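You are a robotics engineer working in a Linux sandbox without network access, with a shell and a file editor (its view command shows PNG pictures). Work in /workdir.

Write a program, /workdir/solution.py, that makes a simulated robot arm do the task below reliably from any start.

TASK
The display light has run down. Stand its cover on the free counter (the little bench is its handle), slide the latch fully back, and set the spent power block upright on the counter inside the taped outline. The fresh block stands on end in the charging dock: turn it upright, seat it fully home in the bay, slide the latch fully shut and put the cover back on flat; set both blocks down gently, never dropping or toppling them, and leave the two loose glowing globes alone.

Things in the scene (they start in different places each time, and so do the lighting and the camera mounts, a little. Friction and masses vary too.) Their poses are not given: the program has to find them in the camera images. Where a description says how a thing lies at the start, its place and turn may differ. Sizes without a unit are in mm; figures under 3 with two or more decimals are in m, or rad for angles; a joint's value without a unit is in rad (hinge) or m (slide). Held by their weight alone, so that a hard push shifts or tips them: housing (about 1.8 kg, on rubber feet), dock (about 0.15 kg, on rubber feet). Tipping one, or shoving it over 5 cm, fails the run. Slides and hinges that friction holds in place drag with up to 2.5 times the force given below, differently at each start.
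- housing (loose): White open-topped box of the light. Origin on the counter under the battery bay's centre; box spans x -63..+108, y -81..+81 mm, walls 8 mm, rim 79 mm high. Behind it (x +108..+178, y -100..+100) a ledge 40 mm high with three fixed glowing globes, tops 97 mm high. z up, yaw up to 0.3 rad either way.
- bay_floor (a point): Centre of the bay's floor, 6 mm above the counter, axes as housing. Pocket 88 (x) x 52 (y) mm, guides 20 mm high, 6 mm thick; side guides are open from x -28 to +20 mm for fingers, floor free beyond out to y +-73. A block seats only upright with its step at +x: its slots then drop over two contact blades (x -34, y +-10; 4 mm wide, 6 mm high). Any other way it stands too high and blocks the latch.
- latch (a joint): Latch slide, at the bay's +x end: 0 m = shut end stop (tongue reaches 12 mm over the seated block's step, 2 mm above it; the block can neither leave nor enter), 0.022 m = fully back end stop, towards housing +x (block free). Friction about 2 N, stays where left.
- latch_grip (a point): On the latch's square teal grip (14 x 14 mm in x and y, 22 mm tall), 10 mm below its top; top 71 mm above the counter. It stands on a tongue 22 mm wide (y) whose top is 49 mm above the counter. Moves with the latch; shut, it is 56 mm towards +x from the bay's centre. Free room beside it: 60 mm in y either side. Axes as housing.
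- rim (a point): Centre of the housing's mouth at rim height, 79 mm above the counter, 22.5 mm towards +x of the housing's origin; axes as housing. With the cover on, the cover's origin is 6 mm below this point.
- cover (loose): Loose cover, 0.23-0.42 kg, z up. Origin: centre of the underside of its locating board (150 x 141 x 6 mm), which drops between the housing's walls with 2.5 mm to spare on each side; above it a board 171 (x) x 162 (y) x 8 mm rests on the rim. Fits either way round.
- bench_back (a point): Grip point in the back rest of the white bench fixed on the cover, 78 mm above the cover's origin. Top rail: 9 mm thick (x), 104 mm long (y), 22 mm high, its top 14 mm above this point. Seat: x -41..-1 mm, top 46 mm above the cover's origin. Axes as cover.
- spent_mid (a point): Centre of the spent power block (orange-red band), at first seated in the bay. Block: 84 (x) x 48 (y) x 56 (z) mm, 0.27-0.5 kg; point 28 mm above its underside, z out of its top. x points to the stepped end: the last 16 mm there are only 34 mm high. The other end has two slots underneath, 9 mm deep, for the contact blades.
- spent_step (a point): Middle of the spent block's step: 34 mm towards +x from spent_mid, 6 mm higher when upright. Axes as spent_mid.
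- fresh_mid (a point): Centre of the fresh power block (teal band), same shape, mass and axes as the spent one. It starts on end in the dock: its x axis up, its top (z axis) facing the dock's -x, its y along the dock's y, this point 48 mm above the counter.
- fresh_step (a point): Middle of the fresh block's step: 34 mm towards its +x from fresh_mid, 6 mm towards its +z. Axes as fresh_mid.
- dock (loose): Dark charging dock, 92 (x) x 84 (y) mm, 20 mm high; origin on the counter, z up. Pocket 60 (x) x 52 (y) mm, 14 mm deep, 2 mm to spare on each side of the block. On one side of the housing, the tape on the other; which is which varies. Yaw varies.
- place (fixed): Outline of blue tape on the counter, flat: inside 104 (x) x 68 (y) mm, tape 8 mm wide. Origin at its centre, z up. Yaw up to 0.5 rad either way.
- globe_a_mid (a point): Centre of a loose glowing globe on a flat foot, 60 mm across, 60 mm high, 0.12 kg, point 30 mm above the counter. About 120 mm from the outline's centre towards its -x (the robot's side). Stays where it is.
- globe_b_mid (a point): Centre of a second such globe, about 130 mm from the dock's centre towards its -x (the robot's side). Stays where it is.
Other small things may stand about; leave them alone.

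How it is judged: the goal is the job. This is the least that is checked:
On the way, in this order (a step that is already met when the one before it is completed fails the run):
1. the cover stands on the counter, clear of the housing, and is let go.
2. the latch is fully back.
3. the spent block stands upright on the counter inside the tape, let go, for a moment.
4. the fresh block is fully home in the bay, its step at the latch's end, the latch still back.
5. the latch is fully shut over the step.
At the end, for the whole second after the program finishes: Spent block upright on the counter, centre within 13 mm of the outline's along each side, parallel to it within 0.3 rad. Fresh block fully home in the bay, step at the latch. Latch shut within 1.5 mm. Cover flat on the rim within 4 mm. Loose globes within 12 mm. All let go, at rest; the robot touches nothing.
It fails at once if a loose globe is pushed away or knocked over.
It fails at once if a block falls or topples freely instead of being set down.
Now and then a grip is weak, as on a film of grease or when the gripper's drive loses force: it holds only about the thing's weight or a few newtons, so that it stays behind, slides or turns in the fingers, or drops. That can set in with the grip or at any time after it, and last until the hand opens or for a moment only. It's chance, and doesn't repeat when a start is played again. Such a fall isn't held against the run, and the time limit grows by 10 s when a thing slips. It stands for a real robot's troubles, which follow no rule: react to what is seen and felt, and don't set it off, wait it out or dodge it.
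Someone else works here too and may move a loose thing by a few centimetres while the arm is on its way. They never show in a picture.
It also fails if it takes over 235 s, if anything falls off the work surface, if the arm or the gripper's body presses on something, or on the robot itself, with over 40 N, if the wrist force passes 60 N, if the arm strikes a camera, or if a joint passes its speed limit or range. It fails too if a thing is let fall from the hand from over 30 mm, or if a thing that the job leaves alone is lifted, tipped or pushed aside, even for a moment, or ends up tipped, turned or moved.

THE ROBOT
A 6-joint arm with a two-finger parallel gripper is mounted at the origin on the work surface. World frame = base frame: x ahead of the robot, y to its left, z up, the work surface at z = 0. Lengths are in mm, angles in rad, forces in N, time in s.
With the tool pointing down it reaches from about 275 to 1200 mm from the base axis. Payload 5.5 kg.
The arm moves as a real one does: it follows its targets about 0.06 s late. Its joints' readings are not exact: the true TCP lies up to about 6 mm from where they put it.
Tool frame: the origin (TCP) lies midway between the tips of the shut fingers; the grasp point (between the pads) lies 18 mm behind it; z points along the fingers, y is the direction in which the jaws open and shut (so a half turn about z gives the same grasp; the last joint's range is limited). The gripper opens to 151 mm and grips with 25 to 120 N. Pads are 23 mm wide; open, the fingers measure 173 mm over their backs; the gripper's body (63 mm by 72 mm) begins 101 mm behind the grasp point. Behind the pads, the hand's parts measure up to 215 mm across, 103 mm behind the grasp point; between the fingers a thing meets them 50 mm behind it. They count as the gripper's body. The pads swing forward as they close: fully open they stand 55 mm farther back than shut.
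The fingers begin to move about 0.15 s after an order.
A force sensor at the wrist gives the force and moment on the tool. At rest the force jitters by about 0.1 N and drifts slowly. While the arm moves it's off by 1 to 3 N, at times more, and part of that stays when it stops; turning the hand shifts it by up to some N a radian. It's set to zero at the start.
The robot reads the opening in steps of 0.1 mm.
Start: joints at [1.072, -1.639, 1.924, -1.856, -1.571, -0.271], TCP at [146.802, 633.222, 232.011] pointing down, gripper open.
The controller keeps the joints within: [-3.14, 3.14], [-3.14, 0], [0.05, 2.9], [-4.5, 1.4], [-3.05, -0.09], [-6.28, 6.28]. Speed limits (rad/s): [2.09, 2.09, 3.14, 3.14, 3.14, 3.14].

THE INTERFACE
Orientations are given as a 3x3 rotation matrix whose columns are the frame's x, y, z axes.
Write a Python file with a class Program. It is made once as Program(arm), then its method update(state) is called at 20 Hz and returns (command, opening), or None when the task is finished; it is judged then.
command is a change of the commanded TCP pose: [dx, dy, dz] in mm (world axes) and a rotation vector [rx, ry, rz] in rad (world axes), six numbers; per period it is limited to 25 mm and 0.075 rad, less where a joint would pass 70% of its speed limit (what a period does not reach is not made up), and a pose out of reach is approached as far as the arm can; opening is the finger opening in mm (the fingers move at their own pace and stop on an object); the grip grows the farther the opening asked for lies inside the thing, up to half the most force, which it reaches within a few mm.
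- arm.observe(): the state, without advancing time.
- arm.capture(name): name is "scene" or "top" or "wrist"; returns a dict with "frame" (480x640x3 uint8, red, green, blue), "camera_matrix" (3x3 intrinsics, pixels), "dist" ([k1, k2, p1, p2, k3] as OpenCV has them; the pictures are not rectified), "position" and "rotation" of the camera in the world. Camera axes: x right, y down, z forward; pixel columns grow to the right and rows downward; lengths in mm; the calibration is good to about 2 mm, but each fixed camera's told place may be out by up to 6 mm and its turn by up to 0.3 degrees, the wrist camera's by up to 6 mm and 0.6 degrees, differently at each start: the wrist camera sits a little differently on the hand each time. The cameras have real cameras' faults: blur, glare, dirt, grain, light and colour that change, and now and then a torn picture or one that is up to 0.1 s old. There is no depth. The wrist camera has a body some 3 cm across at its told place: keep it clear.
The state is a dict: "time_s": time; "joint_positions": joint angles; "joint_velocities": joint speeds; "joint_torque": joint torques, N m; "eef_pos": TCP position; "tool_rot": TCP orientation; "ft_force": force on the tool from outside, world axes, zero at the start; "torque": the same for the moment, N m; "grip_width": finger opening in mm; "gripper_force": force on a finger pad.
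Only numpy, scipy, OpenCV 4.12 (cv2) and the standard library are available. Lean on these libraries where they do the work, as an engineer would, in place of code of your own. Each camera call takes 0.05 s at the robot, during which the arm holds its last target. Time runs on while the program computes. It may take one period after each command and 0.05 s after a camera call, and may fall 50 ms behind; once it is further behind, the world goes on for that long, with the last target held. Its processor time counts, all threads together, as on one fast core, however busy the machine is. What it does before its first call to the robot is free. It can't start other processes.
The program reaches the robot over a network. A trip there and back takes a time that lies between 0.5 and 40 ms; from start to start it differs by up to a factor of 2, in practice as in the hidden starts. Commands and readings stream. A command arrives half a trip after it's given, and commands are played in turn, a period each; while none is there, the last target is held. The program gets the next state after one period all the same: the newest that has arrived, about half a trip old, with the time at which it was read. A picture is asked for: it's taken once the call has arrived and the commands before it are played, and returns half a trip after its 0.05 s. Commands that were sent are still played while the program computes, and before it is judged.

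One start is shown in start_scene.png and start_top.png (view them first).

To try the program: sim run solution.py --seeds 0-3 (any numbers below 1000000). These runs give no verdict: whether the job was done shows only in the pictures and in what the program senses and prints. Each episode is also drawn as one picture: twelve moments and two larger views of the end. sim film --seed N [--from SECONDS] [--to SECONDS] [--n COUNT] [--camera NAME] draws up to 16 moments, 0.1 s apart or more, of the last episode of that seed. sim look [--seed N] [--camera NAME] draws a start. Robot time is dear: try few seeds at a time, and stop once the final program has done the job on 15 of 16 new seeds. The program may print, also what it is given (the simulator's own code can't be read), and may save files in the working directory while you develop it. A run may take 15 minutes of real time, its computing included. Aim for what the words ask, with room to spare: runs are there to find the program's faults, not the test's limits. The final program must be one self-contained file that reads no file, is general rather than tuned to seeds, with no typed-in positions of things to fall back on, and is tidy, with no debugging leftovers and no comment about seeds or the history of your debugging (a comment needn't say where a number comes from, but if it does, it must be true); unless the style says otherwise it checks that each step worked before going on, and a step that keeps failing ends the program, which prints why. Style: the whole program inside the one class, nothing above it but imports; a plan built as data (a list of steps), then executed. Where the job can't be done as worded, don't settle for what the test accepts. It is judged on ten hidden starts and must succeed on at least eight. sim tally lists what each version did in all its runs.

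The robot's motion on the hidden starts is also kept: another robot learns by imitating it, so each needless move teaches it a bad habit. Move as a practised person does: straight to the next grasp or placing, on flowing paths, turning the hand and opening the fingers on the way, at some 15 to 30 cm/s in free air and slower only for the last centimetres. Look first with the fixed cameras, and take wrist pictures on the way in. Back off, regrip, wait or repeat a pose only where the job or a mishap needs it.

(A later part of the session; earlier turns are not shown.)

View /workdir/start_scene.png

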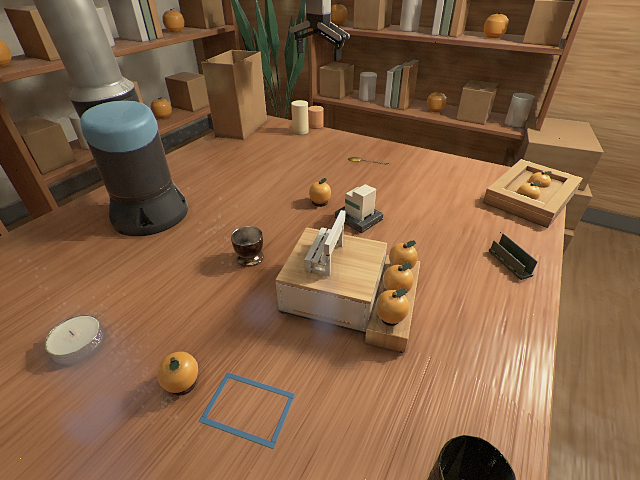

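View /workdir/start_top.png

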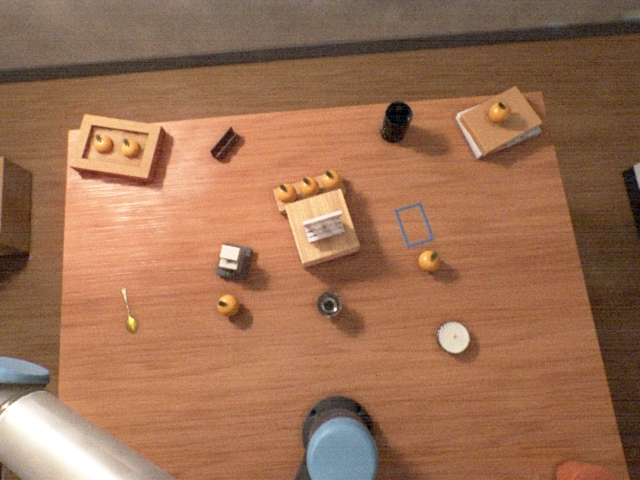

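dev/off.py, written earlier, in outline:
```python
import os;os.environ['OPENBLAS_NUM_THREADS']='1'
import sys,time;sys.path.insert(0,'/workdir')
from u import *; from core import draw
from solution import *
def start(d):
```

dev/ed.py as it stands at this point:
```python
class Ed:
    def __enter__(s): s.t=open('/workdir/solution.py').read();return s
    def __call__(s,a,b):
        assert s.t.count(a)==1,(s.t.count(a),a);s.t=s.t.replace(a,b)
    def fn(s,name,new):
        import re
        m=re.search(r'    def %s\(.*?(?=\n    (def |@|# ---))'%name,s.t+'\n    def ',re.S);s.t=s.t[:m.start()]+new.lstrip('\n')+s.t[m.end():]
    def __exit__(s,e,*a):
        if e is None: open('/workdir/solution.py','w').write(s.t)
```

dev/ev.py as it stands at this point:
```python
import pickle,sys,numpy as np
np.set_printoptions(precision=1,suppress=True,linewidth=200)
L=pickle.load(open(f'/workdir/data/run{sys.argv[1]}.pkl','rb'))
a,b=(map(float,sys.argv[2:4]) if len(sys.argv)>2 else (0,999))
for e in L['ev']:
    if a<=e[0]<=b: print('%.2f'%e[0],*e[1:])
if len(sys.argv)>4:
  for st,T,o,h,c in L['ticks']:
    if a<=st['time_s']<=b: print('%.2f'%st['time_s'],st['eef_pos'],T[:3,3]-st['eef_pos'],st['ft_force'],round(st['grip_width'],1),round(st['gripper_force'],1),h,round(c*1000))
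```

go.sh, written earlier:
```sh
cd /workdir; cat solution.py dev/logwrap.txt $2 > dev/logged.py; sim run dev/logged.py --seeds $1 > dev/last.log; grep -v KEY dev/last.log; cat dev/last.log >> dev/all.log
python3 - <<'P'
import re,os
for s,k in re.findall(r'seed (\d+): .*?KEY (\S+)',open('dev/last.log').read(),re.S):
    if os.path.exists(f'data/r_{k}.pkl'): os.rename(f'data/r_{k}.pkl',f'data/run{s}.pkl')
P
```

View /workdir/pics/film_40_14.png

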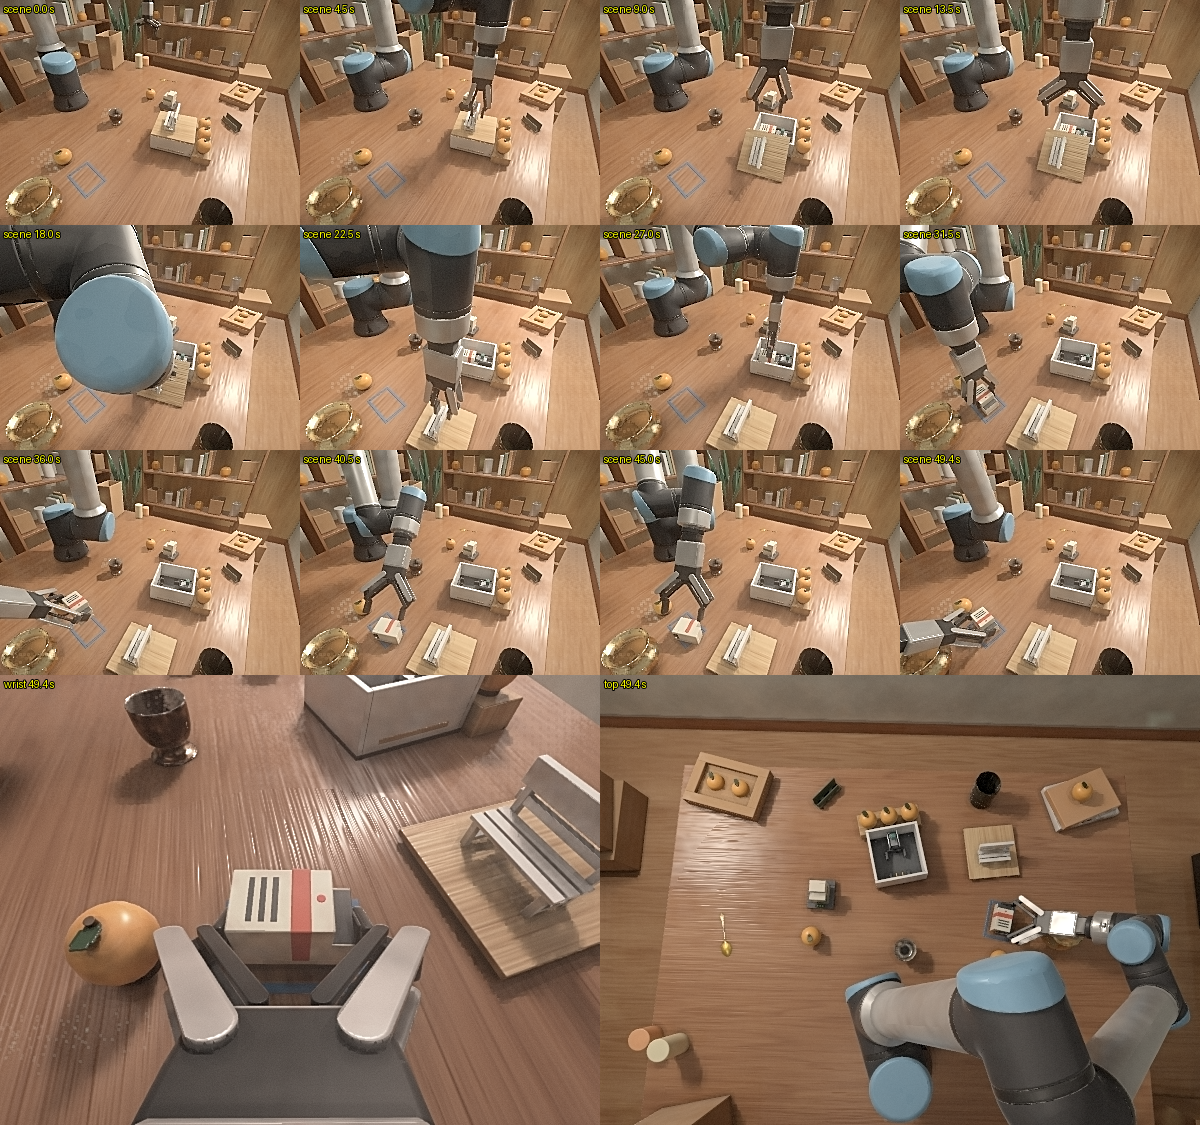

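```bash
cd /workdir/dev; python3 - <<'E'
from off import *
d=load(9);ims=[]
for z in (0,60,100,130,160):
    for n in ('top','scene'):
        im=ortho(d[n][0],z,250,620,-600,-220,1.).copy()
        for x in range(300,601,50):
            for y in range(-550,-249,50): cv2.circle(im,(-220-y,620-x),2,(0,255,0) if (x,y)!=(400,-450) else (0,0,255),-1)
        ims.append(im)
save('a',tile(ims[::2]+ims[1::2],5))
ims=[]
for s in (0,1,5,8,9,11,13,14):
    P=start(load(s));ims.append(cv2.resize(np.uint8(255*P.clutter[1][::-1,::-1]),None,fx=1.7,fy=1.7))
save('b',tile(ims,4))
E
```

View /workdir/pics/a.png

View /workdir/pics/b.png

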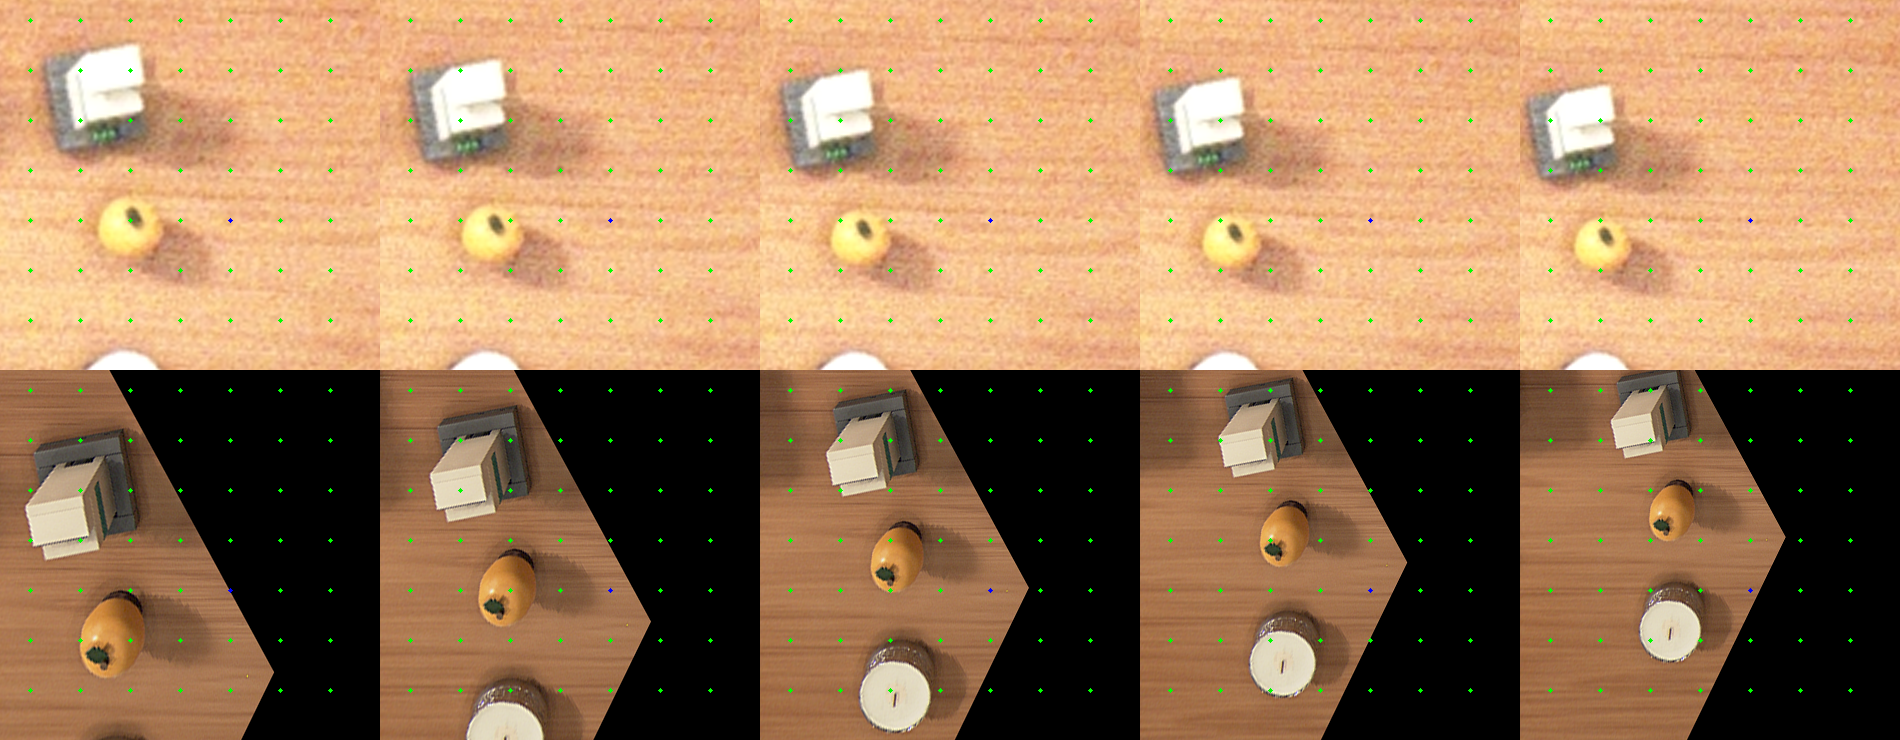

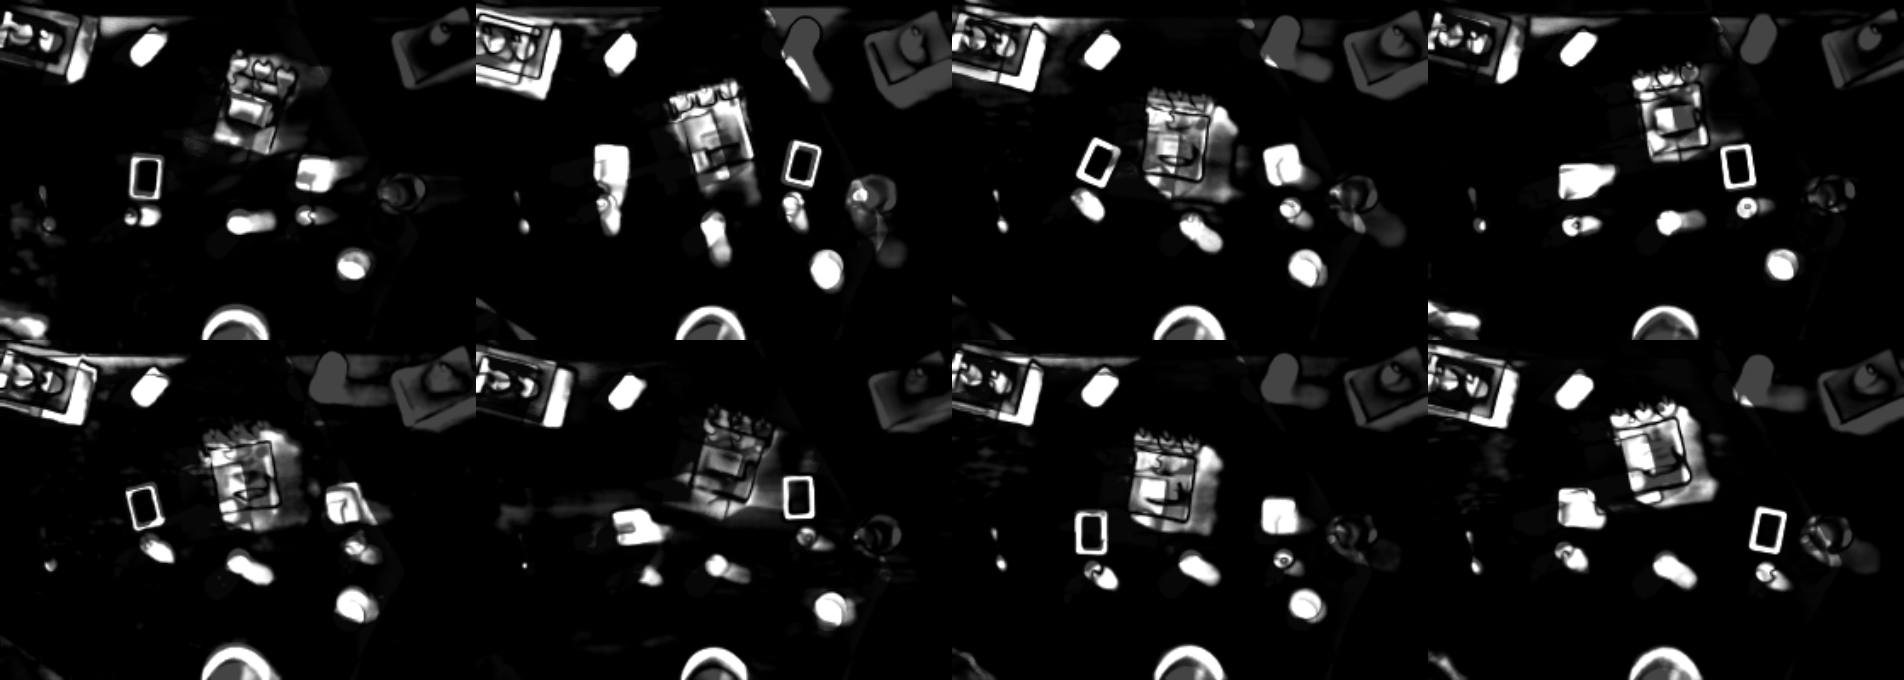

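```bash
cd /workdir/dev; python3 - <<'E'
from off import *
L,tr=pickle.load(open('../data/calib.pkl','rb'));S=[l for l in L if l['tag']!='mov']
d=load(1);ims=[]
for c in (d['top'][0],d['scene'][0],S[6]['wrist']):
    for z in (0,60,100,130,160):
        im=ortho(c,z,280,560,-600,-270,1.).copy()
        for x in range(300,601,50):
            for y in range(-550,-249,50): cv2.circle(im,(-270-y,560-x),2,(0,255,0) if (x,y)!=(400,-450) else (0,0,255),-1)
        ims.append(im)
save('a',tile(ims,5))
ims=[]
for s in range(16):
    P=start(load(s));v=P.picture('top');im=cv2.GaussianBlur(v.image,(0,0),1)
    e=sum(cv2.cornerMinEigenVal(np.ascontiguousarray(im[...,k]),9,ksize=3) for k in range(3)).clip(0)**.5
    e=P.sample(e,P.project(v,P.clutter[0]))[::-1,::-1];m=np.median(e);print(m)
    ims.append(cv2.resize(np.dstack([np.uint8((e*40).clip(0,255))]*2+[np.uint8(e>2*m+1.6)*255]),None,fx=1.7,fy=1.7))
save('b',tile(ims,4))
E
```

View /workdir/pics/a.png

View /workdir/pics/b.png

```text
0.862315
0.8219116
1.9464637
0.9269079
0.66936255
0.86459994
2.2174344
0.83233446
0.8059008
3.1331933
0.8896006
0.78733623
1.0701625
1.9632092
0.9687861
0.8040458
```

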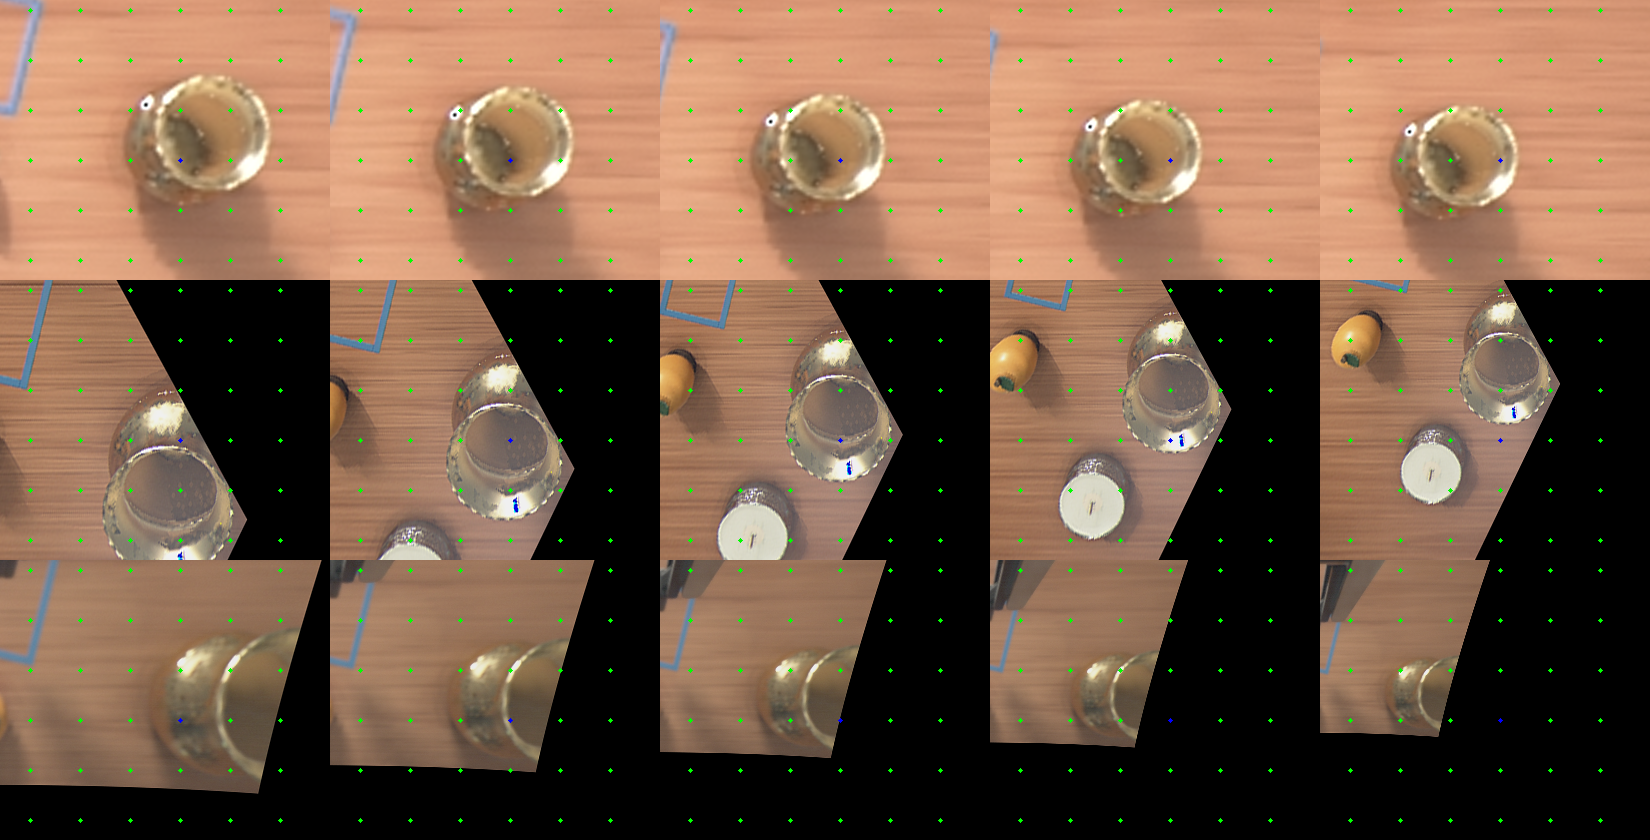

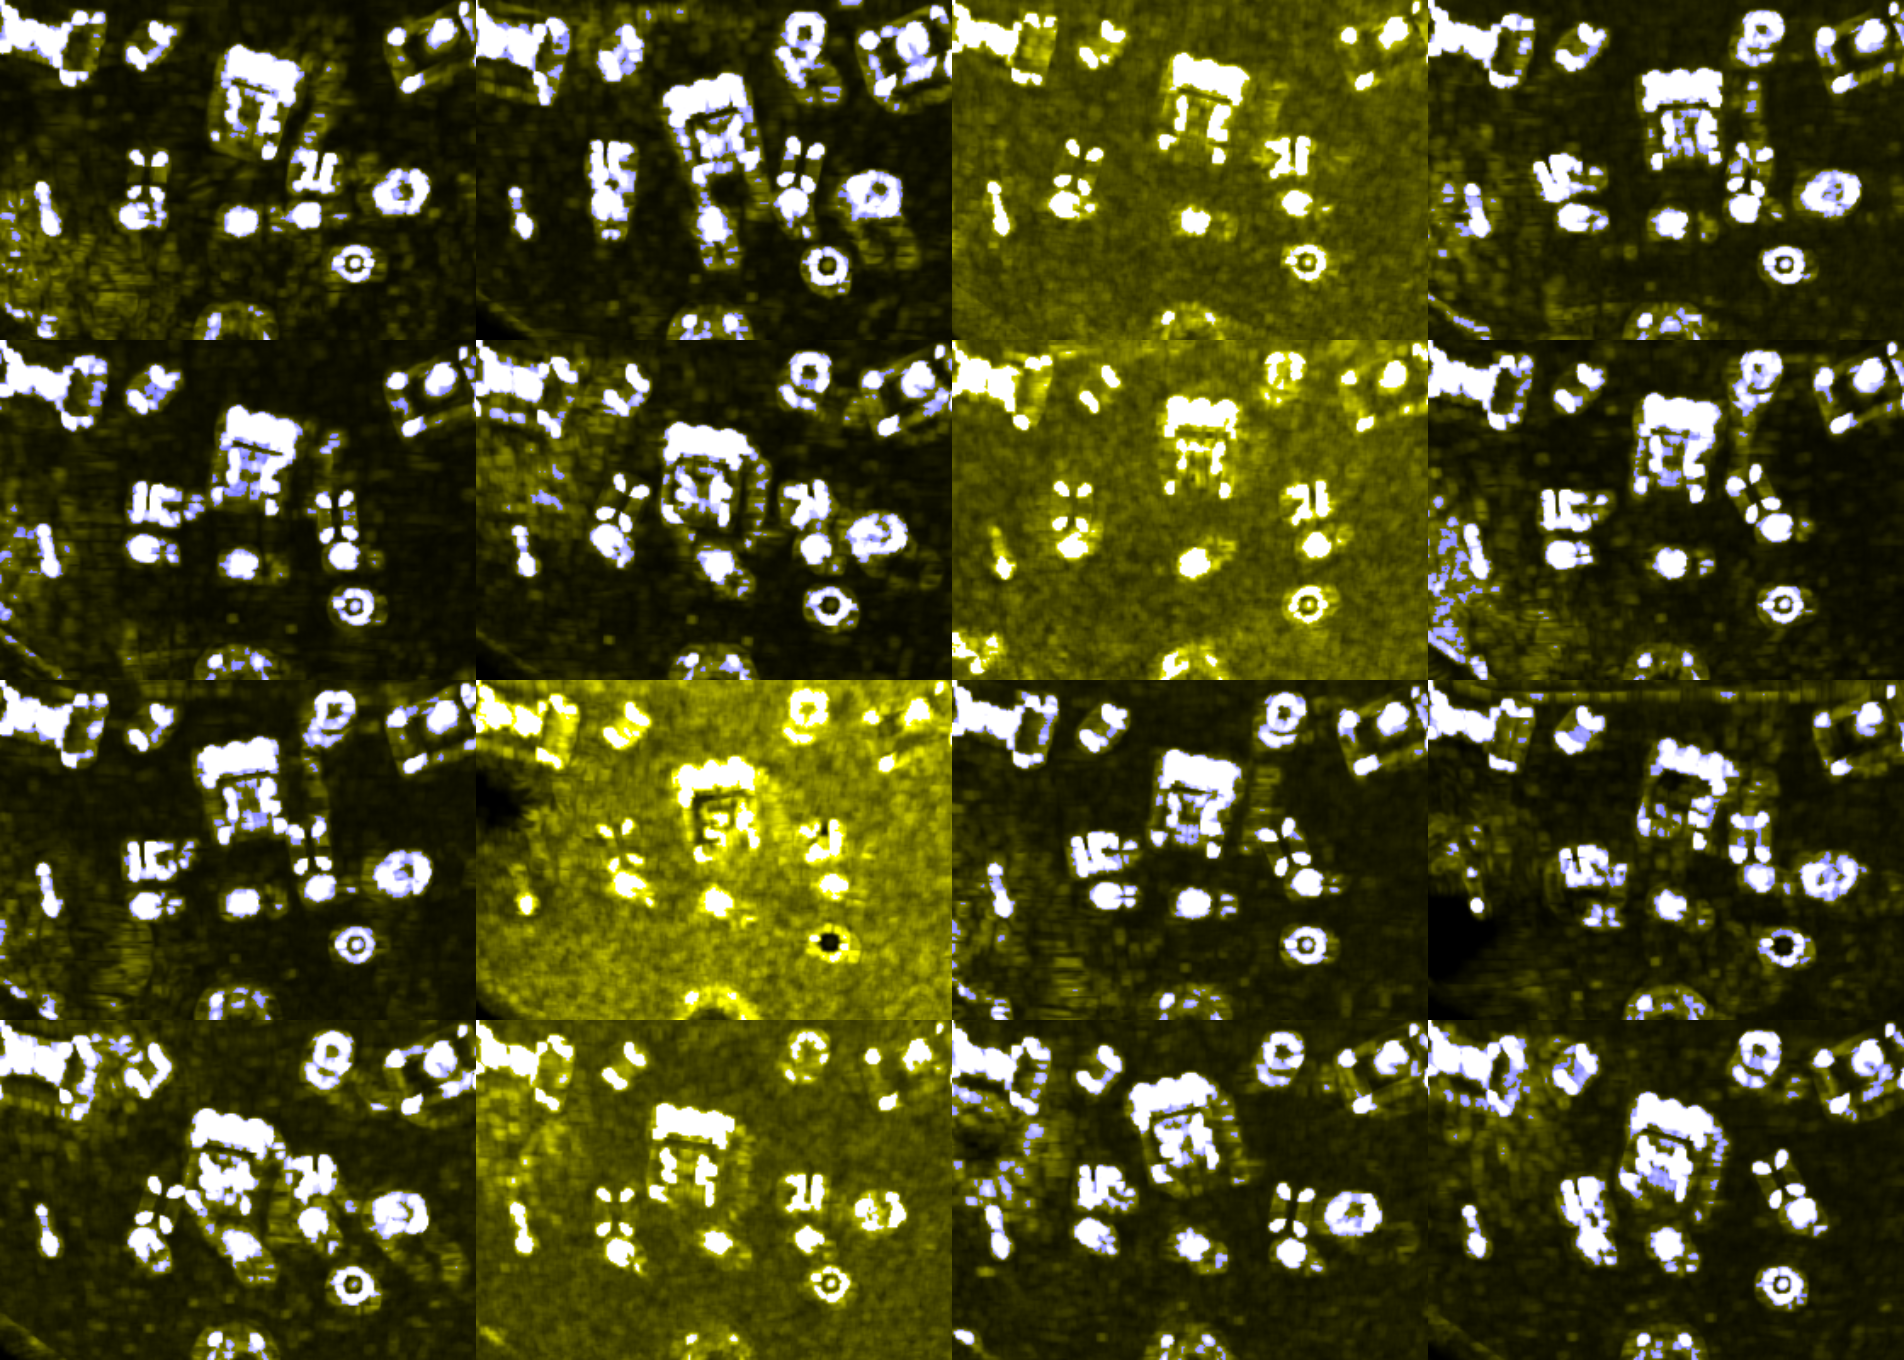

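```bash
cd /workdir/dev; python3 - <<'E'
from ed import Ed
with Ed() as e:
    e.fn('map_clutter','''
    def map_clutter(self, top, scene):
        """How unlike bare wood each cell of the counter looks (0 to 1), and a mask of unknown things."""
        image = cv2.GaussianBlur(top.image, (0, 0), 1)
        detail = np.sqrt(sum(cv2.cornerMinEigenVal(channel, 9) for channel in cv2.split(image)).clip(0))
        elsewhere = np.ones(detail.shape, np.uint8)
        for name, T in self.at.items():
            self.blank(top, elsewhere, self.corners(name, T))
        unknown = (detail > 2 * np.median(detail) + 2.5) * cv2.erode(elsewhere, None, iterations=12)
        unknown = cv2.morphologyEx(unknown, cv2.MORPH_CLOSE, None, iterations=6)
        unknown = cv2.morphologyEx(unknown, cv2.MORPH_OPEN, None, iterations=4)
        cells = self.grid(np.arange(0, 1000, 5), np.arange(-700, 700, 5)).reshape(200, 280, 3)
        odd = []
        for view in (top, scene):
            flat = self.sample(view.image, self.project(view, cells)) + (0, 100, 100)
            flat = cv2.GaussianBlur(flat, (0, 0), 1).clip(0, 255).astype(np.uint8)
            unlike = norm((flat.astype(float) - cv2.medianBlur(flat, 41)) * (0.7, 1, 1), axis=2)
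            odd.append(np.clip((unlike - 12) / 25, 0, 1))
        odd = np.maximum(0.7 * odd[0] * odd[1] + 0.27 * odd[0] + 0.03 * odd[1],
                         self.sample(unknown, self.project(top, cells)))
        return SimpleNamespace(cells=cells, odd=odd, unknown=unknown, top=top, camera=scene.pose[:3, 3])
''')
    e("cells, clutter, camera = self.clutter\n","cells, clutter, camera = self.clutter.cells, self.clutter.odd, self.clutter.camera\n")
    e('''        joints, start = self.joints, self.target
''','''        if tool[2, 2] > -0.95:      # a leaning hand reaches out over whatever else stands about
            beneath = self.sample(self.clutter.unknown, self.project(self.clutter.top, hand)[None])[0]
            wrist = self.apply(tool, (0, 0, -self.DH[-1][0]))
            if beneath[hand[:, 2] < 135].any() or norm(wrist + (0, 0, 80) - self.clutter.camera) < 220:
                return False
        joints, start = self.joints, self.target
''')
E
python3 off.py 0 16 | cut -c1-80; sh go.sh 14 dev/inj2.txt; for s in 14; do python3 ev.py $s | grep -E "TRUE|SET|FOUND"; echo; done
```

View /workdir/pics/a.png

```text
seed 14: ran (18.97 s, 5.68 s of it while the program computed)
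  peaks (forces smoothed over 0.04 s; joint_speed as a share of its limit): {'wrist_N': 14.64, 'joint_speed': 0.27}
  printed:
    8.0 s, stand the cover on the counter: staged drop
    9.7 s, stand the cover on the counter: the hand cannot get at it
    15.6 s, stand the cover on the counter: the hand cannot get at it
    16.2 s, stand the cover on the counter: the hand cannot get at it
    16.8 s, stand the cover on the counter: the hand cannot get at it
    17.4 s, stand the cover on the counter: the hand cannot get at it
    Giving up: could not stand the cover on the counter in 6 tries.
seed 14 drawn, picture: /workdir/pics/film_41_14.png
1 run
7.00 SET 0.5 [-6.  -2.3  8.6]
7.95 TRUE [633.8 -79.3  84.6] [0. 0. 1.] [ 0.9 -0.4  0. ]
9.66 FOUND #8 [ 647.  -104.3   48.1] [0.  0.6 0.8] [ 1.  -0.2  0.1] 0.8948636981440489 9.425589788215376

Traceback (most recent call last):
  File "/workdir/dev/off.py", line 20, in <module>
    print(s,round(P.dt,2),round(t,3),np.array(sc)[[0,2,4,6]],P.at['dock'][:2,3],round(P.yaw_of(P.at['dock']),2),'lean',round(np.degrees(np.arccos(-(P.at['fresh']@G)[2,2]))),'q3',q[2].round(2),*P.gap(P.told_mount,P.mount)[:1])
                                     ~~~~~~~~^^^^
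ValueError: setting an array element with a sequence. The requested array has an inhomogeneous shape after 2 dimensions. The detected shape was (9, 2) + inhomogeneous part.
```

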